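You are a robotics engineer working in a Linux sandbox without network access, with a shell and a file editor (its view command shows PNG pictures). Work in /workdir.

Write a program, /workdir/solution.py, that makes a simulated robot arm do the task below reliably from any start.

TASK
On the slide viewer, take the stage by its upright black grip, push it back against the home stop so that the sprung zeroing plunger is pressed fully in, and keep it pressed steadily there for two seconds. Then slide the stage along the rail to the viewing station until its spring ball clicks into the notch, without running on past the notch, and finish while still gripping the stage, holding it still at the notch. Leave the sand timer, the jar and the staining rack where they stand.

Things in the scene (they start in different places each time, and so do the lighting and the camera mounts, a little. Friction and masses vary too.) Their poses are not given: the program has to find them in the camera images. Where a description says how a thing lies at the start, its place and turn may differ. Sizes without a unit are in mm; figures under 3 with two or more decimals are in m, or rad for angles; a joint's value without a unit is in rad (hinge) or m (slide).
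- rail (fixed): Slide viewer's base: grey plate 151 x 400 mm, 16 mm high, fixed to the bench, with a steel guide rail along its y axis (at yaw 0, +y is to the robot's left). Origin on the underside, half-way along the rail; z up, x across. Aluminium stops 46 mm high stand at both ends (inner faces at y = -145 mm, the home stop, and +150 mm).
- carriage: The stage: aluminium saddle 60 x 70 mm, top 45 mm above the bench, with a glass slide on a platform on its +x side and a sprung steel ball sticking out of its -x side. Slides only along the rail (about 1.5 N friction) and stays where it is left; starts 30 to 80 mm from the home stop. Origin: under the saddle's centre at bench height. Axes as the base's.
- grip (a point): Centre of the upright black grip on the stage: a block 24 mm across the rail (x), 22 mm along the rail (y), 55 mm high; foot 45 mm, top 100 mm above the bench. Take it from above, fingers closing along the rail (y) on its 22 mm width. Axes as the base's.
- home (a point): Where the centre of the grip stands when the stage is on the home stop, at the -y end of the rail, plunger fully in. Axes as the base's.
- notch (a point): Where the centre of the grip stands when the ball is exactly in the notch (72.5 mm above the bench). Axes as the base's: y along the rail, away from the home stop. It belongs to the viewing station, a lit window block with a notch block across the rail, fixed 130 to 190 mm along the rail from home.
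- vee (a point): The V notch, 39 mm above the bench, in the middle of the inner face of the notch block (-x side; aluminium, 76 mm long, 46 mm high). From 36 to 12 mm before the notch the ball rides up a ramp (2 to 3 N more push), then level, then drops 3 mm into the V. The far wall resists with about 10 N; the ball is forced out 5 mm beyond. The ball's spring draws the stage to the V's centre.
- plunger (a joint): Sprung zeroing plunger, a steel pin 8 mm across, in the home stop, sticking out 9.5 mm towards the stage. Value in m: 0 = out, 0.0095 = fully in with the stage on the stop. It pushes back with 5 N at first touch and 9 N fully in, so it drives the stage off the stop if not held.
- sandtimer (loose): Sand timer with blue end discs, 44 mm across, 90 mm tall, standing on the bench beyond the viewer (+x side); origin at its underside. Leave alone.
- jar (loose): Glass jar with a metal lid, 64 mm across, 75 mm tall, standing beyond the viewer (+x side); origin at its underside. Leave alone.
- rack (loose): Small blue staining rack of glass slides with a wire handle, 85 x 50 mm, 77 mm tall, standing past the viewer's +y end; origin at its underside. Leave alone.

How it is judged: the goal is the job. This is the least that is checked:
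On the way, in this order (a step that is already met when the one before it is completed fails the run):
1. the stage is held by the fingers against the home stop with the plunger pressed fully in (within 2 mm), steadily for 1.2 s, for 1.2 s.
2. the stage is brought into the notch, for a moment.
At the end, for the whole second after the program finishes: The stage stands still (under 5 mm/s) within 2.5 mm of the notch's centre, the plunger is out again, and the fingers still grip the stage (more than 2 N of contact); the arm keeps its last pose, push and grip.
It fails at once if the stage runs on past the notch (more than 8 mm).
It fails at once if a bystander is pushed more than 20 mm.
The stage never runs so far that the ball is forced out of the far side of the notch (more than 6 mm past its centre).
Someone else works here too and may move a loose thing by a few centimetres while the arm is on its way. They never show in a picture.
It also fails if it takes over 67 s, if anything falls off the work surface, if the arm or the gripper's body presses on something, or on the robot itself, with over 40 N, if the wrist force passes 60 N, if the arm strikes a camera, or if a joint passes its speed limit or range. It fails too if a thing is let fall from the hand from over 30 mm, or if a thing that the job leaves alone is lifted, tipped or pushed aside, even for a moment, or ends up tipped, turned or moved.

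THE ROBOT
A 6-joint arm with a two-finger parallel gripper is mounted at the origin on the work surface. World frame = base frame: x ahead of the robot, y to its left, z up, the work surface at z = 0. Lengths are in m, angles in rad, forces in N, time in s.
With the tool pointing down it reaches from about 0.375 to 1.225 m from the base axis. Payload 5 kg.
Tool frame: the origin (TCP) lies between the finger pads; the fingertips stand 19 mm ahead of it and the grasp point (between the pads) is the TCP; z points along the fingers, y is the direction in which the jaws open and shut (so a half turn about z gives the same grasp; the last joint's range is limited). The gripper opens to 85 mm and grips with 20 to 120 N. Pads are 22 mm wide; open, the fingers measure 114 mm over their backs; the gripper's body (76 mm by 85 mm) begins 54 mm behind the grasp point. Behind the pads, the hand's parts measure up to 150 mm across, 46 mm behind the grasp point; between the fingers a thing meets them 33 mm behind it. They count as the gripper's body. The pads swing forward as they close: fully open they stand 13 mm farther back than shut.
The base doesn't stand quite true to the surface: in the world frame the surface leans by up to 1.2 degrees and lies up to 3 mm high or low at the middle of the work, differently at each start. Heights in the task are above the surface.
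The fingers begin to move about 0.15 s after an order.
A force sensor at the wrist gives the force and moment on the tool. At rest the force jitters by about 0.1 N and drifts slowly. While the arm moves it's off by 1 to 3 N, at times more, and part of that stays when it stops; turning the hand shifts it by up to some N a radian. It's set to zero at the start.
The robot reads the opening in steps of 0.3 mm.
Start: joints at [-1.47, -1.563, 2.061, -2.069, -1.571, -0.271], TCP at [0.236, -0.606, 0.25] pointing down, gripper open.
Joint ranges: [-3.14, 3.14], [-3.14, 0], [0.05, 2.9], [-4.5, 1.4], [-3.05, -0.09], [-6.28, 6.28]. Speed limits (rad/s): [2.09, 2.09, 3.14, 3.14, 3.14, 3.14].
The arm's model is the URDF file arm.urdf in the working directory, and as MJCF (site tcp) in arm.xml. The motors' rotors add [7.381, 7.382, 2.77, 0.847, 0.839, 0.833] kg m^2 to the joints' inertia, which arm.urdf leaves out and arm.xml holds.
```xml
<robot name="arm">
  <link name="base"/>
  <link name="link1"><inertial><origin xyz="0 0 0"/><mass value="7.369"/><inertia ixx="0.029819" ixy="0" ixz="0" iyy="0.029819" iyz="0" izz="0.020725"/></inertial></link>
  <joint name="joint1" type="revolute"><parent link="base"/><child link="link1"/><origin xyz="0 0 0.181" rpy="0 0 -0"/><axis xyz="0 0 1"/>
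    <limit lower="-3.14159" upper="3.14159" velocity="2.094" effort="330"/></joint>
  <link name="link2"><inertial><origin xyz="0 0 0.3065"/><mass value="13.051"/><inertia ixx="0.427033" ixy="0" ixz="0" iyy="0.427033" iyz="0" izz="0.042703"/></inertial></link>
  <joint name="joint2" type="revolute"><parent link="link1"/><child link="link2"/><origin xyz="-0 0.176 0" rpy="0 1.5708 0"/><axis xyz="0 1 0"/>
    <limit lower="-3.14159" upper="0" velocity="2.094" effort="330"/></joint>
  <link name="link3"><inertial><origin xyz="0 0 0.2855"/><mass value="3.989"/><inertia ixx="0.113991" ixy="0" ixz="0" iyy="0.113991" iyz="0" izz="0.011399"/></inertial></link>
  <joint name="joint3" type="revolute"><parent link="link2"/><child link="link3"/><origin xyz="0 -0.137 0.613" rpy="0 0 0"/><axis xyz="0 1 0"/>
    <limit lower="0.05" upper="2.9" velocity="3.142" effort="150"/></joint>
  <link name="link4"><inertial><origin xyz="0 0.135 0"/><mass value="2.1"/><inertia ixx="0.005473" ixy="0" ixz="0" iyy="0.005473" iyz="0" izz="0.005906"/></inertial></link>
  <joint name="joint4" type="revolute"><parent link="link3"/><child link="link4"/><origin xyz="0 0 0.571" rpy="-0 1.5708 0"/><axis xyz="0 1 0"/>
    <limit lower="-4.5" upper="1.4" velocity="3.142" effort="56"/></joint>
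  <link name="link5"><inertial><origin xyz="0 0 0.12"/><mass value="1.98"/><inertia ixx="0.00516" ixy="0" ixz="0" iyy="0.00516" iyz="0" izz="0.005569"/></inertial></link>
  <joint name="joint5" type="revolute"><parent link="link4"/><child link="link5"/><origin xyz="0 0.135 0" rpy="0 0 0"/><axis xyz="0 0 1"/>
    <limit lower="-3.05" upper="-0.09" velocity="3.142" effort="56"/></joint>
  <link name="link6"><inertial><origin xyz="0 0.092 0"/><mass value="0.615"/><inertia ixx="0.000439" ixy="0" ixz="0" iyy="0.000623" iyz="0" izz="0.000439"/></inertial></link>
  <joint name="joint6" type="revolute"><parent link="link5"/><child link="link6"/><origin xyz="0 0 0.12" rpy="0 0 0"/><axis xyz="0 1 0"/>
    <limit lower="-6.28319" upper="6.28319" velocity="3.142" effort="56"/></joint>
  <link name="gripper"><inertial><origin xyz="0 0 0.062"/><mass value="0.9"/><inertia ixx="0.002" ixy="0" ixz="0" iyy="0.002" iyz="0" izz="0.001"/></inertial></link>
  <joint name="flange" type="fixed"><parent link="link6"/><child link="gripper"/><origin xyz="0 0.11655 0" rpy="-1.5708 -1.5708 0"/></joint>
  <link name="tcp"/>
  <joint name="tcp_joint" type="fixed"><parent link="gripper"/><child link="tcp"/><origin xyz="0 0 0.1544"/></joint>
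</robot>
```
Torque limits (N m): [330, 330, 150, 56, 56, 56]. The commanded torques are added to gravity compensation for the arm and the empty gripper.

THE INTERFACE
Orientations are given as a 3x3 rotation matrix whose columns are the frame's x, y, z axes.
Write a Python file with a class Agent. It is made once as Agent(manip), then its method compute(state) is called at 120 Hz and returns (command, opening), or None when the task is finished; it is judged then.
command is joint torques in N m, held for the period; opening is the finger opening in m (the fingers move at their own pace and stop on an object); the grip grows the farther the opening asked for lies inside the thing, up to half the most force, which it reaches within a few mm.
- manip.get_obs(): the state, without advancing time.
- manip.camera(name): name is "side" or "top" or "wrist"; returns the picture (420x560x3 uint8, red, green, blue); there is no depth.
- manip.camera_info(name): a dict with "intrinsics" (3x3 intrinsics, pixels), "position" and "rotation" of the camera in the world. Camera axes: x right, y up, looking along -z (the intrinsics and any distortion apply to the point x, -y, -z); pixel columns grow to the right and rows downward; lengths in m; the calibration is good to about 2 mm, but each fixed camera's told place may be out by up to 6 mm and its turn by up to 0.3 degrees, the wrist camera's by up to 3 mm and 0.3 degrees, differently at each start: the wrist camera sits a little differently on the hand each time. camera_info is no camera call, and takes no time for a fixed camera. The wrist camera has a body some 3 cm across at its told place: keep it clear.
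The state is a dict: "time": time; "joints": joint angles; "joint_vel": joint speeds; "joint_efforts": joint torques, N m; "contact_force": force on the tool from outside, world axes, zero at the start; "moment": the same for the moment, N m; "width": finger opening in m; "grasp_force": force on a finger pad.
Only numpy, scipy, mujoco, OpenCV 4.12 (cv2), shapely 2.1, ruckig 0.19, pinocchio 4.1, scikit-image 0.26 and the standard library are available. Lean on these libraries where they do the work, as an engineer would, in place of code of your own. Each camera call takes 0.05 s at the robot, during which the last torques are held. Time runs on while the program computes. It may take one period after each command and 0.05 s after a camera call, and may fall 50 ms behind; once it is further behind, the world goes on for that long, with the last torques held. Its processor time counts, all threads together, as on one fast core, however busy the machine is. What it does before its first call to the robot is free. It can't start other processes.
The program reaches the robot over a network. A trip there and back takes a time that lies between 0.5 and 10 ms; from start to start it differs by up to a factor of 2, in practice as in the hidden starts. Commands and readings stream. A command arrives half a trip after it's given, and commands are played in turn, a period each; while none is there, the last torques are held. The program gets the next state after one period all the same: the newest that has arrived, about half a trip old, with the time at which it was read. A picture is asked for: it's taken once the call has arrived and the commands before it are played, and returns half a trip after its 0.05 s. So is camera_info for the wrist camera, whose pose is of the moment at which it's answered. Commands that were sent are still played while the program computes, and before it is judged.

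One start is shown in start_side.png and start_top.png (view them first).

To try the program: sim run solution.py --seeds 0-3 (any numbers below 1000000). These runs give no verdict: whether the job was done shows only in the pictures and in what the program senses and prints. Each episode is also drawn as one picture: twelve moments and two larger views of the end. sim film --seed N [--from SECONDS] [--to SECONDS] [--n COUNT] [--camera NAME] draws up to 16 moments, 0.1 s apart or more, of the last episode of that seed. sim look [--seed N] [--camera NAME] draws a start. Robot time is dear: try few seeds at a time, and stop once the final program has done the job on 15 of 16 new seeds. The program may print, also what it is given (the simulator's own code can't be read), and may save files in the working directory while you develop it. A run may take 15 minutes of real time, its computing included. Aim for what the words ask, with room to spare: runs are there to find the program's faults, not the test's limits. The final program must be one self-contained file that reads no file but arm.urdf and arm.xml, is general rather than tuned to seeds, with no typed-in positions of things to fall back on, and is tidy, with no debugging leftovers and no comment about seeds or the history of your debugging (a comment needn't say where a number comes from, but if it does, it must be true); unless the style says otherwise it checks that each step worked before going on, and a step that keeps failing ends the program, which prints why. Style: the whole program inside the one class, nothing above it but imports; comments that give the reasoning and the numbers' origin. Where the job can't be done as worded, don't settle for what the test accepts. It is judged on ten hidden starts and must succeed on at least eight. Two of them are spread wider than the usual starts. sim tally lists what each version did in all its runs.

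```bash
cd /workdir; ls -la; cat arm.xml; sim --help
```

View /workdir/start_side.png

View /workdir/start_top.png

```text
total 596
drwxr-xr-x  3 agent agent   4096 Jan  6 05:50 .
drwxr-xr-x 23 root  root    4096 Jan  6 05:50 ..
-rw-r--r--  1 agent agent   2861 Jan  1  1970 arm.urdf
-rw-r--r--  1 agent agent   1916 Jan  1  1970 arm.xml
drwxr-xr-x  2 agent agent   4096 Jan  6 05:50 pics
-rw-r--r--  1 agent agent 304829 Jan  1  1970 start_side.png
-rw-r--r--  1 agent agent 281443 Jan  1  1970 start_top.png
<mujoco model="arm">
  <compiler angle="radian" eulerseq="XYZ"/>
  <worldbody>
    <body name="link1" pos="0 0 0.181" euler="0 0 -0">
      <joint name="joint1" axis="0 0 1" range="-3.14159 3.14159" armature="7.38"/>
      <inertial pos="0 0 0" mass="7.369" fullinertia="0.029819 0.029819 0.020725 0 0 0"/>
      <body name="link2" pos="-0 0.176 0" euler="0 1.5708 0">
        <joint name="joint2" axis="0 1 0" range="-3.14159 0" armature="7.38"/>
        <inertial pos="0 0 0.3065" mass="13.051" fullinertia="0.427033 0.427033 0.042703 0 0 0"/>
        <body name="link3" pos="0 -0.137 0.613" euler="0 0 0">
          <joint name="joint3" axis="0 1 0" range="0.05 2.9" armature="2.77"/>
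          <inertial pos="0 0 0.2855" mass="3.989" fullinertia="0.113991 0.113991 0.011399 0 0 0"/>
          <body name="link4" pos="0 0 0.571" euler="-0 1.5708 0">
            <joint name="joint4" axis="0 1 0" range="-4.5 1.4" armature="0.847"/>
            <inertial pos="0 0.135 0" mass="2.1" fullinertia="0.005473 0.005473 0.005906 0 0 0"/>
            <body name="link5" pos="0 0.135 0" euler="0 0 0">
              <joint name="joint5" axis="0 0 1" range="-3.05 -0.09" armature="0.839"/>
              <inertial pos="0 0 0.12" mass="1.98" fullinertia="0.00516 0.00516 0.005569 0 0 0"/>
              <body name="link6" pos="0 0 0.12" euler="0 0 0">
                <joint name="joint6" axis="0 1 0" range="-6.28319 6.28319" armature="0.833"/>
                <inertial pos="0 0.092 0" mass="0.615" fullinertia="0.000439 0.000623 0.000439 0 0 0"/>
                <body name="gripper" pos="0 0.11655 0" euler="-1.5708 -1.5708 0">
                  <inertial pos="0 0 0.062" mass="0.9" diaginertia="0.002 0.002 0.001"/>
                  <site name="tcp" pos="0 0 0.1544"/>
                </body>
              </body>
            </body>
          </body>
        </body>
      </body>
    </body>
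  </worldbody>
</mujoco>usage: sim [-h] {run,look,film,tally} ...

positional arguments:
  {run,look,film,tally}

options:
  -h, --help            show this help message and exit
```

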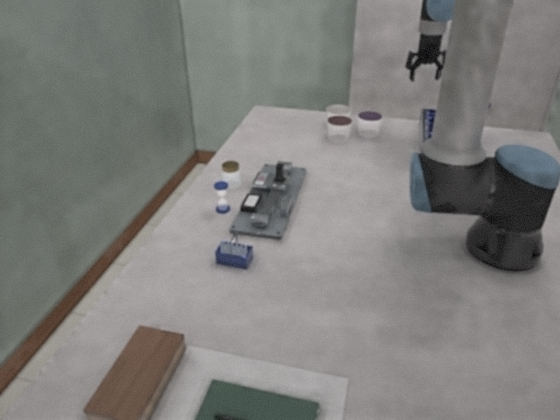

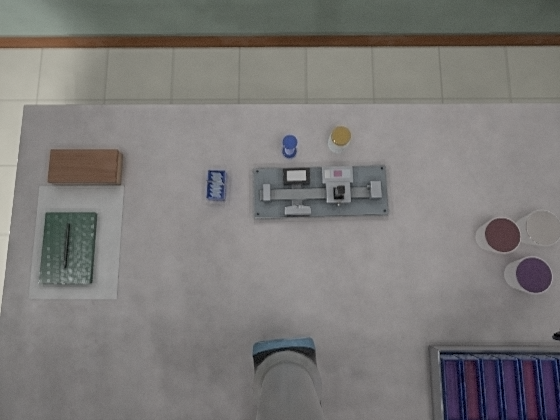

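```bash
cd /workdir; for c in run look film tally; do sim $c --help; done; ls pics; nproc; python -c "import mujoco,cv2;print(mujoco.__version__)"; for s in 1 2 3 4 5 6; do sim look --seed $s --camera top; done; sim look --seed 1 --camera wrist; ls pics
```

```text
usage: sim run [-h] [--seeds SEEDS] [--film] program

positional arguments:
  program

options:
  -h, --help     show this help message and exit
  --seeds SEEDS
  --film
usage: sim look [-h] [--seed SEED] [--camera CAMERA]

options:
  -h, --help       show this help message and exit
  --seed SEED
  --camera CAMERA
usage: sim film [-h] [--seed SEED] [--from START] [--to STOP] [--n N]
                [--camera CAMERA]

options:
  -h, --help       show this help message and exit
  --seed SEED
  --from START
  --to STOP
  --n N
  --camera CAMERA
usage: sim tally [-h] [program]

positional arguments:
  program

options:
  -h, --help  show this help message and exit
4
3.10.0
picture: /workdir/pics/look_1.png
picture: /workdir/pics/look_2.png
picture: /workdir/pics/look_3.png
picture: /workdir/pics/look_4.png
picture: /workdir/pics/look_5.png
picture: /workdir/pics/look_6.png
picture: /workdir/pics/look_7.png
look_1.png
look_2.png
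look_3.png
look_4.png
look_5.png
look_6.png
look_7.png
```

```bash
cd /workdir; python -c "
import cv2,numpy as np
I=[cv2.imread(f'pics/look_{i}.png') for i in range(1,8)]
print([i.shape for i in I])
cv2.imwrite('m.png',np.vstack([np.hstack(I[:3]),np.hstack(I[3:6])]))"
```

View /workdir/m.png

View /workdir/pics/look_7.png

```text
[(420, 560, 3), (420, 560, 3), (420, 560, 3), (420, 560, 3), (420, 560, 3), (420, 560, 3), (420, 560, 3)]
```

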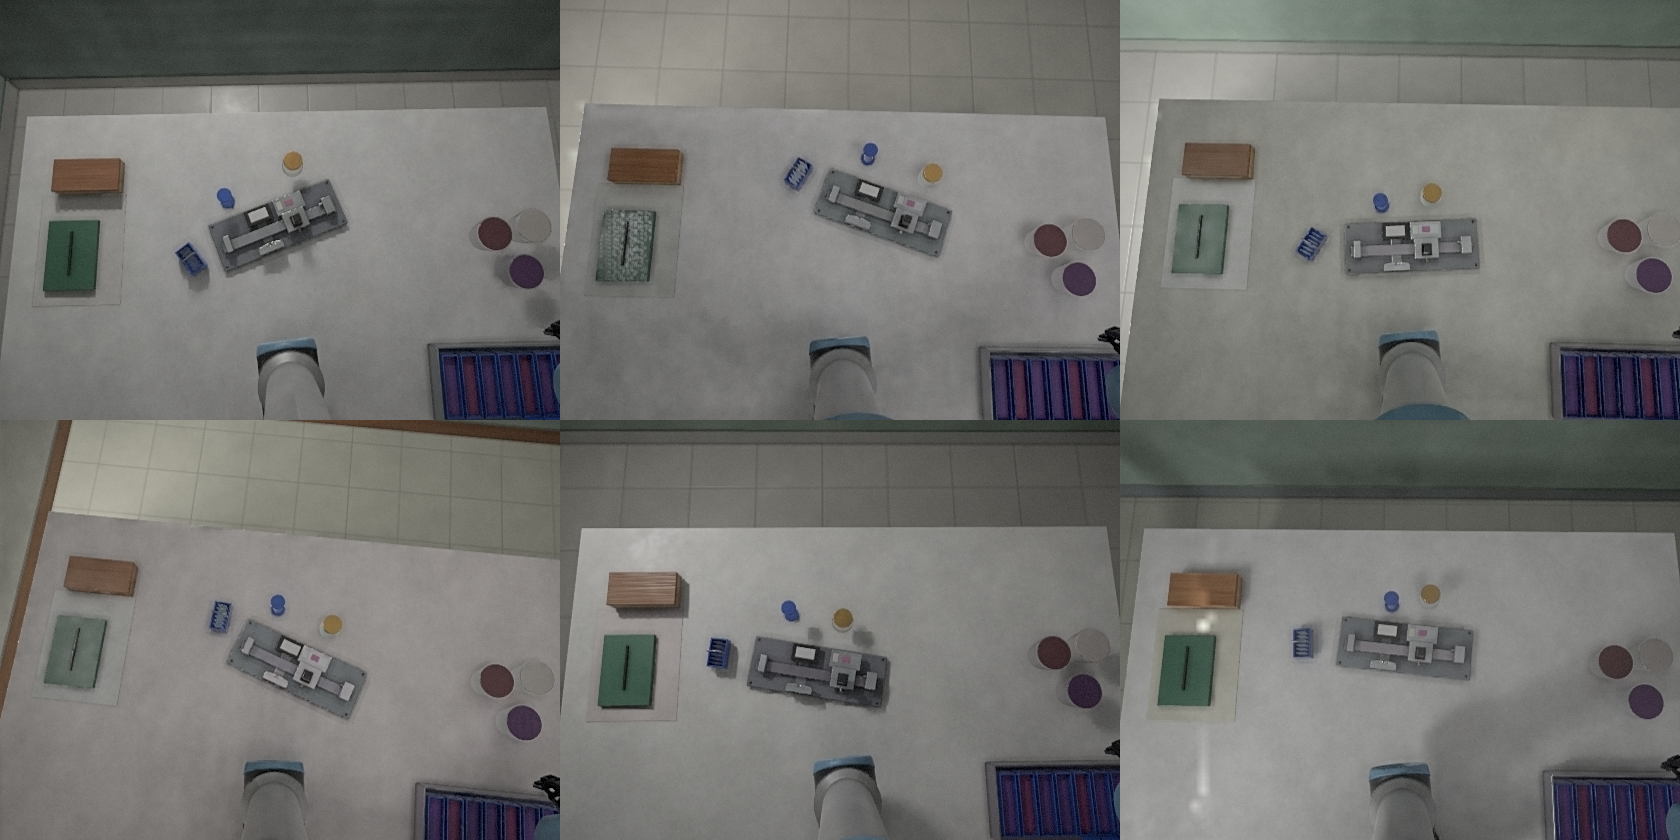

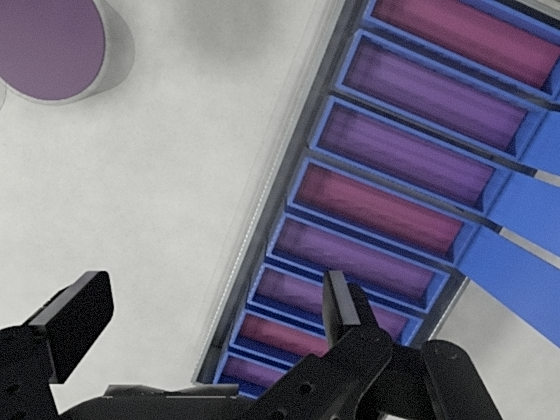

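```bash
cd /workdir; mkdir -p d; cat > probe.py <<'E'
import numpy as np, pickle, time, mujoco
class Agent:
    def __init__(s,m):
        s.m=m
        np.set_printoptions(precision=4,suppress=True)
        o=m.get_obs(); print(o)
        D={}
        for c in ['top','side','wrist']:
            i=m.camera_info(c); print(c,i); D[c]=(m.camera(c),i)
        M=mujoco.MjModel.from_xml_path('arm.xml');d=mujoco.MjData(M);d.qpos[:]=o['joints'];mujoco.mj_forward(M,d)
        R=d.site_xmat[0].reshape(3,3);p=d.site_xpos[0];print(R,p)
        i=D['wrist'][1];print(R.T@(i['position']-p),R.T@i['rotation'])
        pickle.dump(D,open('d/p_%d.pk'%(time.time()*1000),'wb'))
    def compute(s,st): return None
E
sim run probe.py --seeds 1-2; ls d
```

```text
seed 1: ran (1.45 s)
  peaks (forces smoothed over 0.04 s; joint_speed as a share of its limit): {'wrist_N': 0.4, 'joint_speed': 0.0}
  printed:
    {'time': 0.0, 'joints': array([-1.47  , -1.5629,  2.062 , -2.0685, -1.5708, -0.271 ]), 'joint_vel': array([-0.0007,  0.0007, -0.0031, -0.0002,  0.0039,  0.003 ]), 'joint_efforts': array([  0.7028, -42.1513, -41.4403,  -4.115 ,   0.0383,   0.0035]), 'contact_force': array([0., 0., 0.]), 'moment': array([0.0117, 0.0078, 0.0044]), 'grasp_force': 0.0, 'width': 0.08549999999999999}
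    top {'intrinsics': array([[400.5198,   0.    , 278.3999],
           [  0.    , 400.5198, 210.8059],
           [  0.    ,   0.    ,   1.    ]]), 'position': array([0.3962, 0.0444, 1.2189]), 'rotation': array([[-0.0202,  0.9838, -0.178 ],
           [-0.9998, -0.0202,  0.0016],
           [-0.002 ,  0.178 ,  0.984 ]])}
    side {'intrinsics': array([[464.5452,   0.    , 282.1336],
           [  0.    , 464.5452, 205.2481],
           [  0.    ,   0.    ,   1.    ]]), 'position': array([0.3395, 1.0979, 0.7826]), 'rotation': array([[-0.9698,  0.1319, -0.2053],
           [-0.244 , -0.5305,  0.8118],
           [-0.0018,  0.8373,  0.5467]])}
    wrist {'intrinsics': array([[359.8316,   0.    , 279.9669],
           [  0.    , 359.8316, 202.9614],
           [  0.    ,   0.    ,   1.    ]]), 'position': array([ 0.2419, -0.6851,  0.3726]), 'rotation': array([[-0.9317,  0.3471,  0.1074],
           [-0.3633, -0.8898, -0.276 ],
           [-0.0002, -0.2961,  0.9551]])}
    [[ 0.3633 -0.9317 -0.0001]
     [-0.9317 -0.3633  0.0014]
     [-0.0014 -0.0004 -1.    ]] [ 0.2361 -0.6051  0.2495]
    [ 0.0765  0.0236 -0.1231] [[ 0.0001  0.9555  0.2949]
     [ 1.     -0.     -0.0001]
     [-0.0001  0.2949 -0.9555]]
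seed 2: ran (1.45 s)
  peaks (forces smoothed over 0.04 s; joint_speed as a share of its limit): {'wrist_N': 0.37, 'joint_speed': 0.0}
  printed:
    {'time': 0.0, 'joints': array([-1.47  , -1.5629,  2.0621, -2.0685, -1.5708, -0.271 ]), 'joint_vel': array([-0.0011, -0.0015,  0.0022,  0.0013,  0.0022, -0.0027]), 'joint_efforts': array([ -0.6376, -41.1972, -41.733 ,  -4.1425,  -0.0096,  -0.0026]), 'contact_force': array([0., 0., 0.]), 'moment': array([-0.0002,  0.0017,  0.0013]), 'grasp_force': 0.0, 'width': 0.08549999999999999}
    top {'intrinsics': array([[400.5198,   0.    , 278.3999],
           [  0.    , 400.5198, 210.8059],
           [  0.    ,   0.    ,   1.    ]]), 'position': array([0.383 , 0.0426, 1.2212]), 'rotation': array([[ 0.0119,  0.9811, -0.1934],
           [-0.9998,  0.0144,  0.0116],
           [ 0.0141,  0.1932,  0.9811]])}
    side {'intrinsics': array([[464.5452,   0.    , 282.1336],
           [  0.    , 464.5452, 205.2481],
           [  0.    ,   0.    ,   1.    ]]), 'position': array([0.3208, 1.0889, 0.8147]), 'rotation': array([[-0.9631,  0.1481, -0.2247],
           [-0.2691, -0.5387,  0.7984],
           [-0.0028,  0.8294,  0.5587]])}
    wrist {'intrinsics': array([[359.8316,   0.    , 279.9669],
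           [  0.    , 359.8316, 202.9614],
           [  0.    ,   0.    ,   1.    ]]), 'position': array([ 0.2419, -0.6851,  0.3726]), 'rotation': array([[-0.9317,  0.3471,  0.1074],
           [-0.3633, -0.8898, -0.276 ],
           [-0.0002, -0.2961,  0.9551]])}
    [[ 0.3633 -0.9317 -0.0002]
     [-0.9317 -0.3633  0.0014]
     [-0.0014 -0.0004 -1.    ]] [ 0.2361 -0.6051  0.2495]
    [ 0.0765  0.0237 -0.1231] [[ 0.      0.9556  0.2948]
     [ 1.     -0.     -0.0001]
     [-0.0001  0.2948 -0.9556]]
2 run
p_1799214703356.pk
p_1799214703649.pk
```

```bash
cd /workdir; cat > t1.py <<'E'
import numpy as np,cv2,pickle,glob
def proj(P,i):
    c=(P-i['position'])@i['rotation']*[1,-1,-1]
    u=c@i['intrinsics'].T
    return u[...,:2]/u[...,2:]
out=[]
for f in sorted(glob.glob('d/p_*')):
    im,i=pickle.load(open(f,'rb'))['top']
    X,Y=np.meshgrid(np.arange(.95,.3,-.001),np.arange(.4,-.4,-.001),indexing='ij')
    u=proj(np.dstack([X,Y,X*0+.016]),i).astype('f4')
    out.append(cv2.remap(im,u[...,0],u[...,1],cv2.INTER_CUBIC)[...,::-1])
cv2.imwrite('m.png',np.hstack(out))
E
python t1.py
```

View /workdir/m.png

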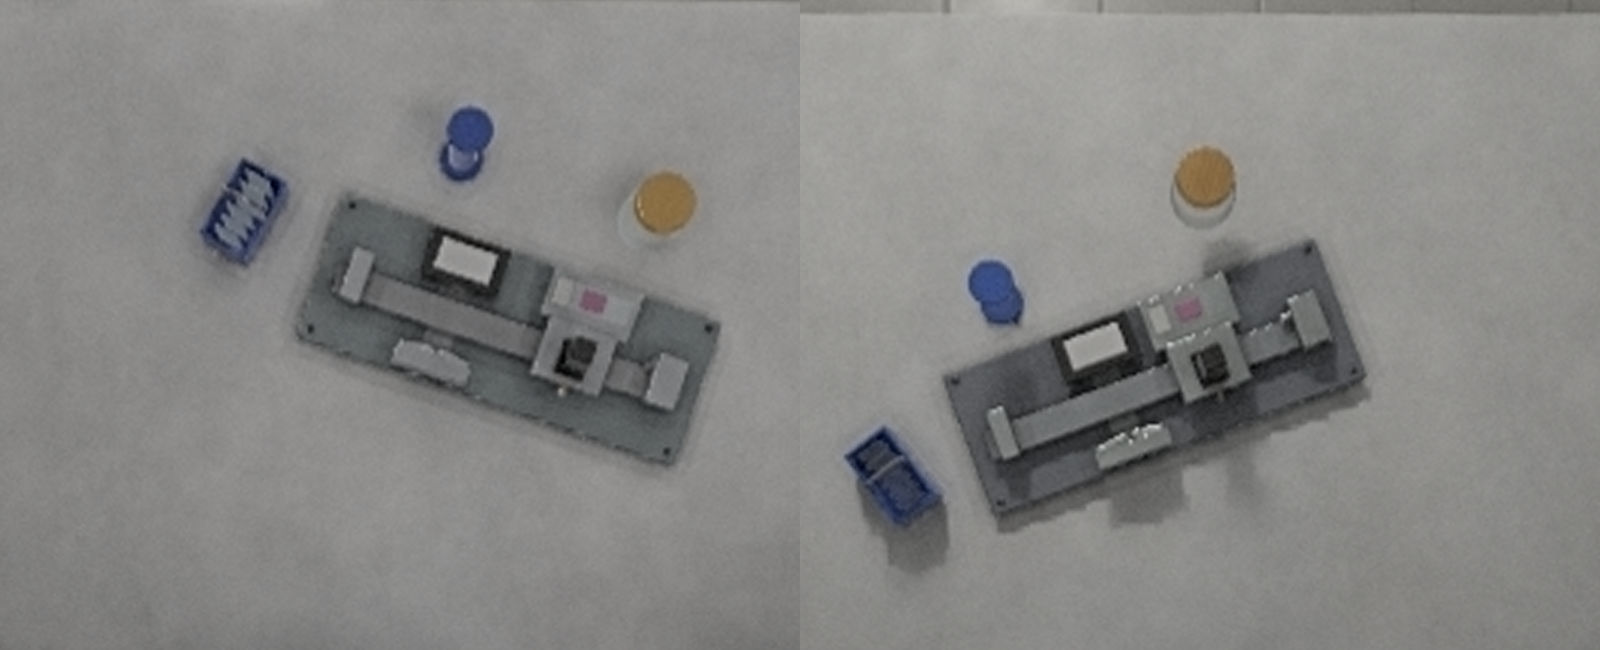

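```bash
cd /workdir; cat > probe2.py <<'E'
import numpy as np, pickle, time, mujoco, cv2
from scipy.spatial.transform import Rotation as Rot
class Agent:
    DT=1/120
    def __init__(s,m):
        s.m=m
        np.set_printoptions(precision=4,suppress=True)
        s.M=mujoco.MjModel.from_xml_path('arm.xml'); s.M.opt.gravity[:]=0; s.d=mujoco.MjData(s.M)
        s.st=m.get_obs(); s.q=s.st['joints'].copy(); s.qd=np.zeros(6); s.qdd=np.zeros(6); s.I=np.zeros(6)
        s.job=s.run(); s.log=[]; s.D={}
    def fk(s,q):
        s.d.qpos[:]=q; mujoco.mj_kinematics(s.M,s.d); mujoco.mj_comPos(s.M,s.d)
        J=np.zeros((6,6)); mujoco.mj_jacSite(s.M,s.d,J[:3],J[3:],0)
        return s.d.site_xpos[0].copy(),s.d.site_xmat[0].reshape(3,3).copy(),J
    def ik(s,p,R,q):
        q=q.copy()
        for _ in range(60):
            p0,R0,J=s.fk(q); e=np.r_[p-p0,Rot.from_matrix(R@R0.T).as_rotvec()]
            if abs(e).max()<1e-7: break
            dq=np.linalg.solve(J,e); q+=dq/max(1,abs(dq).max()/.3)
        return q
    def proj(s,P,i):
        u=((P-i['position'])@i['rotation']*[1,-1,-1])@i['intrinsics'].T
        return u[...,:2]/u[...,2:]
    def coarse(s,im,i):
        g=np.log(cv2.GaussianBlur(im.mean(2).astype('f4'),(0,0),.7)+10); r=.004
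        x,y=np.meshgrid(np.arange(-24,25)*r,np.arange(-55,56)*r,indexing='ij')
        T=np.ones(x.shape,'f4'); T[(abs(x)<.0755)&(abs(y)<.2)]=0; T[(abs(x)<.015)&(abs(y)<.165)]=.8
        X,Y=np.meshgrid(np.arange(-110,111)*r,np.arange(-140,141)*r,indexing='ij'); best=(-1,)
        for a in np.radians(np.arange(-70,71,2)):
            R=Rot.from_euler('z',a).as_matrix(); P=np.dstack([X,Y,0*X])@R.T+[.65,0,.016]
            u=s.proj(P,i).astype('f4'); o=cv2.remap(g,u[...,0],u[...,1],cv2.INTER_LINEAR,borderMode=cv2.BORDER_REPLICATE)
            _,v,_,l=cv2.minMaxLoc(cv2.matchTemplate(o,T,cv2.TM_CCOEFF_NORMED))
            if v>best[0]: best=(v,P[l[1]+24,l[0]+55]-[0,0,.016],a)
        return best
    def move(s,p,R,T):
        q0=s.q.copy(); dq=s.ik(p,R,q0)-q0; t0=s.st['time']; n=int(T*120)
        for k in range(1,n+1):
            u=k/n; s.q=q0+dq*(10*u**3-15*u**4+6*u**5); s.qd=dq*(30*u**2-60*u**3+30*u**4)/T; s.qdd=dq*(60*u-180*u**2+120*u**3)/T**2
            yield
    def wait(s,T):
        for _ in range(int(T*120)): yield
    def run(s):
        im,i=s.m.camera('top'),s.m.camera_info('top'); s.D['top']=(im,i)
        t=time.process_time(); v,p,a=s.coarse(im,i); print(v,p,np.degrees(a),time.process_time()-t); s.D['c']=(p,a)
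        Rr=Rot.from_euler('z',a).as_matrix(); R=Rr@np.diag([1,-1,-1]); s.D['w']=[]
        yield from s.wait(.1)
        for k,l in enumerate([(0,-.02,.27),(0,.07,.17),(0,-.07,.17),(-.05,-.03,.2)]):
            yield from s.move(p+Rr@l,R,3 if k==0 else 1.2); yield from s.wait(.4)
            s.D['w'].append((s.m.camera('wrist'),s.m.camera_info('wrist'),s.st['joints']))
            yield from s.wait(.1)
        s.D['log']=np.array(s.log)
        pickle.dump(s.D,open('d/w_%.4f.pk'%p[0],'wb'))
    def compute(s,st):
        s.st=st
        try: next(s.job)
        except StopIteration: return None
        e=s.q-st['joints']; w=22
        s.I+=e*s.DT
        s.d.qpos[:]=st['joints']; s.d.qvel[:]=s.qd; s.d.qacc[:]=s.qdd+w*w*e+1.6*w*(s.qd-st['joint_vel'])+w*w*4*s.I
        mujoco.mj_inverse(s.M,s.d); tau=s.d.qfrc_inverse.copy()
        s.log.append(np.r_[st['time'],s.q,s.qd,st['joints'],st['joint_vel'],tau,st['contact_force'],s.qdd])
        return tau,.085
E
sim run probe2.py --seeds 1-3; ls d pics
```

```text
seed 1: ran (10.52 s, 0.26 s of it while the program computed)
  peaks (forces smoothed over 0.04 s; joint_speed as a share of its limit): {'wrist_N': 0.91, 'joint_speed': 0.36}
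  printed:
    0.5466092228889465 [0.5652 0.0458 0.    ] 20.0 0.48821269099999987
seed 2: ran (10.53 s, 0.28 s of it while the program computed)
  peaks (forces smoothed over 0.04 s; joint_speed as a share of its limit): {'wrist_N': 0.88, 'joint_speed': 0.29}
  printed:
    0.5058881640434265 [ 0.6155 -0.1066  0.    ] -20.0 0.467133475
seed 3: ran (10.48 s, 0.23 s of it while the program computed)
  peaks (forces smoothed over 0.04 s; joint_speed as a share of its limit): {'wrist_N': 0.88, 'joint_speed': 0.33}
  printed:
    0.40728655457496643 [0.4887 0.0128 0.    ] 4.0 0.4193569989999999
seed 1 drawn, picture: /workdir/pics/film_5_1.png
seed 2 drawn, picture: /workdir/pics/film_5_2.png
seed 3 drawn, picture: /workdir/pics/film_5_3.png
3 run
d:
p_1799214703356.pk
p_1799214703649.pk
w_0.4887.pk
w_0.5652.pk
w_0.6155.pk

pics:
film_5_1.png
film_5_2.png
film_5_3.png
look_1.png
look_2.png
look_3.png
look_4.png
look_5.png
look_6.png
look_7.png
```

```bash
cd /workdir; cat > t2.py <<'E'
import numpy as np,cv2,pickle,glob
import matplotlib
E
python t2.py; python -c "
import numpy as np,cv2,pickle,glob
np.set_printoptions(precision=4,suppress=True,linewidth=150)
R=[]
for f in sorted(glob.glob('d/w_*')):
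    D=pickle.load(open(f,'rb'));R.append(np.hstack([w[0][...,::-1] for w in D['w']]))
    L=D['log'];e=L[:,1:7]-L[:,13:19];print(abs(e).max(0)*1e3)
    if '56' in f:
      for r in L[::20]: print(round(r[0],2),(r[1:7]-r[13:19])*1e3,r[25:31].round(1),r[31:34].round(1))
cv2.imwrite('m.png',np.vstack(R))"
```

View /workdir/m.png

```text
[0.3339 0.2735 0.2732 0.2831 0.5536 0.2731]
[0.3805 0.3758 0.3668 0.24   0.2876 0.2163]
0.0 [0. 0. 0. 0. 0. 0.] [ 0.3 -0.2  0.6  0.  -0.1 -0.1] [0. 0. 0.]
0.48 [-0.0223  0.0204  0.0532  0.0251  0.0413  0.0121] [ 1.2 -0.   0.7  0.   0.   0. ] [-0.2  0.1 -0.1]
0.64 [ 0.0277 -0.0319 -0.0502 -0.0622 -0.0275 -0.0209] [ 5.5 -2.6 -0.3 -0.2  0.1 -0.1] [-0.4 -0.2 -0.4]
0.81 [ 0.0389 -0.003  -0.0212 -0.0232 -0.0145 -0.0015] [ 7.6 -2.2 -0.5 -0.1  0.2 -0.1] [-0.7 -0.7  0.3]
0.98 [ 0.1154  0.0613 -0.0095 -0.0096  0.0199 -0.0856] [ 9.1 -1.9  1.6  0.1  0.1 -0.2] [ 0.1 -0.7 -0.5]
1.14 [ 0.1826  0.0083 -0.0232  0.0826 -0.0319 -0.0067] [10.9 -0.6  0.5  0.1  0.1 -0.2] [-1.8 -0.5 -1.2]
1.31 [ 0.0249 -0.0565  0.0371 -0.02   -0.0094 -0.0634] [ 7.7 -2.9  0.3  0.1  0.1 -0.2] [-1.  -0.1  1.7]
1.48 [ 0.1654  0.0111 -0.0269  0.0683  0.0159  0.0049] [ 8.3 -3.4  0.8 -0.  -0.  -0.2] [0.8 0.8 0. ]
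1.64 [ 0.1523 -0.0394  0.0345 -0.0597 -0.0278 -0.0262] [ 5.3  0.3  1.7  0.1  0.1 -0.2] [-1.3  2.  -1.1]
1.81 [ 0.0414  0.0138  0.0279 -0.042  -0.0168 -0.071 ] [ 4.7 -2.1  0.9  0.2 -0.  -0.2] [-0.1  1.6  1.6]
1.98 [ 0.0519 -0.034   0.0265  0.029   0.0251  0.0187] [ 2.2 -0.7  0.9  0.2 -0.  -0.2] [0.7 1.1 0.6]
2.14 [ 0.0523 -0.0003  0.0069 -0.0387  0.0037 -0.0034] [-0.4 -1.6  0.1 -0.1 -0.   0.1] [ 1.   3.  -0.6]
2.31 [-0.0309  0.0287 -0.0087  0.0318  0.0188 -0.0049] [-1.9 -0.   0.5 -0.1 -0.2  0.1] [2.3 1.  1.3]
2.48 [-0.0633 -0.0057 -0.0489 -0.0158  0.02    0.0256] [-2.7 -0.6 -0.4  0.  -0.1  0.1] [ 0.6  1.1 -0.5]
2.64 [-0.0728 -0.0328  0.0581 -0.0544  0.0084 -0.027 ] [-5.6  2.  -0.1 -0.1 -0.   0.1] [1.2 1.5 0.8]
2.81 [-0.116  -0.0549 -0.0169 -0.0113 -0.0037  0.1003] [-6.5  3.  -0.   0.1 -0.1  0.2] [-0.2  1.1  1. ]
2.98 [-0.1169 -0.0144  0.0264  0.0676  0.0474  0.1042] [-6.3  1.6  0.3  0.  -0.1  0.3] [-0.7  1.3 -0.1]
3.14 [-0.1559 -0.0317  0.0539  0.0073  0.0489 -0.0081] [-4.8  2.1 -0.2  0.  -0.1  0.1] [0.  1.2 0.1]
3.31 [-0.1214 -0.0172  0.0911 -0.015   0.0444  0.0646] [-1.8  0.7 -0.1 -0.1  0.   0.1] [0.2 0.9 0.1]
3.48 [-0.0809 -0.021  -0.0718  0.042  -0.0361  0.0216] [ 0.6  0.1 -0.1  0.   0.  -0.1] [0.3 0.6 0. ]
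3.64 [-0.1383 -0.0239  0.0054  0.0304 -0.0074  0.0674] [ 0.4  0.4  0.2  0.1 -0.  -0.1] [0.4 0.9 0.1]
3.81 [ 0.0544 -0.0117  0.0838 -0.0052  0.059   0.028 ] [-0.3 -1.   0.5  0.1 -0.   0. ] [ 0.1  0.8 -0.1]
4.03 [ 0.0355  0.0209 -0.0221 -0.034   0.0573  0.0399] [ 3.1  0.3  1.5 -0.5  0.   0.3] [-0.3  0.5  0.3]
4.19 [ 0.0564  0.1369 -0.0473 -0.0711 -0.1011 -0.0334] [ 5.6  4.3  4.1 -0.7  0.1  0.4] [ 0.  -0.2  0.6]
4.36 [ 0.034   0.0743  0.0223 -0.1517  0.0374  0.0719] [ 4.4  1.7  2.7 -0.6  0.1  0.5] [ 1.7 -0.   2.1]
4.53 [ 0.0873  0.0578  0.0178 -0.2266 -0.0346  0.0966] [ 2.   0.5 -0.1 -0.4  0.1  0. ] [1.9 1.  0.5]
4.69 [ 0.0561  0.0789 -0.01   -0.1251  0.0174  0.0873] [-3.3 -2.  -1.5  0.1 -0.1 -0.2] [ 1.1 -0.1 -1. ]
4.86 [ 0.0183 -0.067   0.0201  0.073   0.0319  0.0078] [-4.3 -3.4 -3.1  0.5 -0.  -0.4] [ 0.3  1.8 -0.2]
5.03 [-0.0518 -0.0242  0.0108  0.1469 -0.0328 -0.0935] [-3.4 -3.2 -2.7  0.3 -0.1 -0.4] [ 0.   0.8 -0.1]
5.19 [-0.1112  0.0149 -0.04    0.1414 -0.0672 -0.1463] [ 0.1 -0.5 -0.8  0.1 -0.  -0. ] [0.2 0.7 0.4]
5.36 [-0.0497 -0.0668 -0.0772  0.1431  0.0289 -0.017 ] [-0.1 -0.8  0.5  0.1 -0.  -0. ] [0.2 0.8 0.1]
5.52 [ 0.0114 -0.0182 -0.0194  0.0423  0.0223 -0.0718] [ 0.5  0.3  0.5 -0.   0.   0.1] [0.4 0.8 0.3]
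5.74 [-0.0162  0.0006  0.0144  0.0642 -0.0146 -0.0094] [-3.4  1.1 -0.4 -0.1  0.1 -0.3] [0.  1.2 0.3]
5.91 [ 0.0247  0.0867  0.0253  0.0172  0.087  -0.0766] [-9.1  2.5 -1.8 -0.2 -0.  -0.7] [-0.7  1.9 -0.3]
6.08 [-0.011  -0.0108  0.0535  0.047   0.0165 -0.049 ] [-7.3  3.4 -0.8 -0.  -0.1 -0.7] [0.4 0.6 1. ]
6.24 [-0.0171 -0.0329  0.0267 -0.0163  0.0365 -0.176 ] [-3.7  0.5 -0.8 -0.1 -0.1 -0.4] [-0.1  2.1  0.9]
6.41 [-0.0794 -0.0365 -0.0163 -0.0683 -0.0291 -0.1122] [ 2.5 -1.9  1.   0.2 -0.   0.1] [0.9 1.3 1. ]
6.58 [ 0.0251  0.0273 -0.0053  0.0131 -0.0743 -0.025 ] [ 7.8 -4.   1.6  0.1  0.1  0.6] [-0.3  0.3  0.7]
6.74 [ 0.093   0.051   0.0012 -0.0011 -0.0534  0.0335] [ 6.7 -2.8  1.3  0.1  0.   0.6] [ 0.1 -0.6  0.4]
6.91 [ 0.1339 -0.011  -0.0341 -0.0504 -0.0246  0.1389] [-0.2 -1.  -0.1  0.  -0.   0. ] [ 0.1  1.  -0.1]
7.08 [ 0.0018 -0.0192  0.0462 -0.0376 -0.0622  0.1109] [-0.   0.3  0.2 -0.  -0.  -0. ] [0.1 1.  0.2]
7.24 [ 0.0326  0.0385  0.0396  0.0005  0.0323 -0.0011] [ 0.1 -0.  -0.   0.  -0.  -0.1] [0.2 0.8 0. ]
7.46 [ 0.0777 -0.1592 -0.1233  0.0428  0.144   0.0378] [ 0.5  0.6 -0.6  0.   0.1  0. ] [0.2 0.7 0.4]
7.62 [-0.0501  0.0605  0.0594  0.0125 -0.0805  0.0076] [-0.4 -6.2  2.4  0.3 -0.1 -0. ] [ 0.2  0.7 -0.2]
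7.79 [-0.0623 -0.0493  0.0935  0.0327  0.0166  0.0047] [ 0.  -7.6  0.7  0.4  0.1  0. ] [ 0.1 -0.   0.8]
7.96 [-0.0119 -0.0515  0.0132  0.0674 -0.0288 -0.0673] [ 0.5 -3.5  0.5  0.2 -0.  -0.1] [1.  1.4 0.4]
8.12 [ 0.0197 -0.0359  0.0768  0.0884 -0.0173  0.0529] [ 0.9  2.2  0.1 -0.  -0.1  0. ] [0.7 0.8 0. ]
8.29 [ 0.0116  0.0389 -0.0169  0.0235  0.0251 -0.0023] [ 0.   6.1 -1.  -0.2  0.   0. ] [-0.9  1.1  0.9]
8.46 [-0.0271 -0.0162 -0.0572 -0.0449 -0.0182 -0.0001] [-0.4  5.3 -1.2 -0.3  0.   0. ] [-0.1  0.8 -0.2]
8.62 [ 0.0758  0.0804  0.0133 -0.0644  0.0509 -0.0334] [ 0.4  0.9  0.  -0.2  0.   0.1] [0.2 0.7 0.1]
8.79 [-0.0036  0.0702  0.0066 -0.0354  0.0083 -0.0225] [ 1.1 -0.8 -0.  -0.1  0.  -0. ] [0.4 0.8 0.1]
8.96 [-0.0007  0.0654  0.0101 -0.0377 -0.0319  0.0215] [-0.1 -0.1 -0.4 -0.1  0.   0.1] [0.  0.8 0.1]
9.18 [ 0.2099  0.0279  0.0122  0.1312 -0.2069  0.1643] [-0.6 -1.   0.4 -0.  -0.  -0. ] [0.3 0.6 0.3]
[0.3508 0.1307 0.3506 0.267  0.2474 0.3418]
Traceback (most recent call last):
  File "/workdir/t2.py", line 2, in <module>
    import matplotlib
ModuleNotFoundError: No module named 'matplotlib'
```

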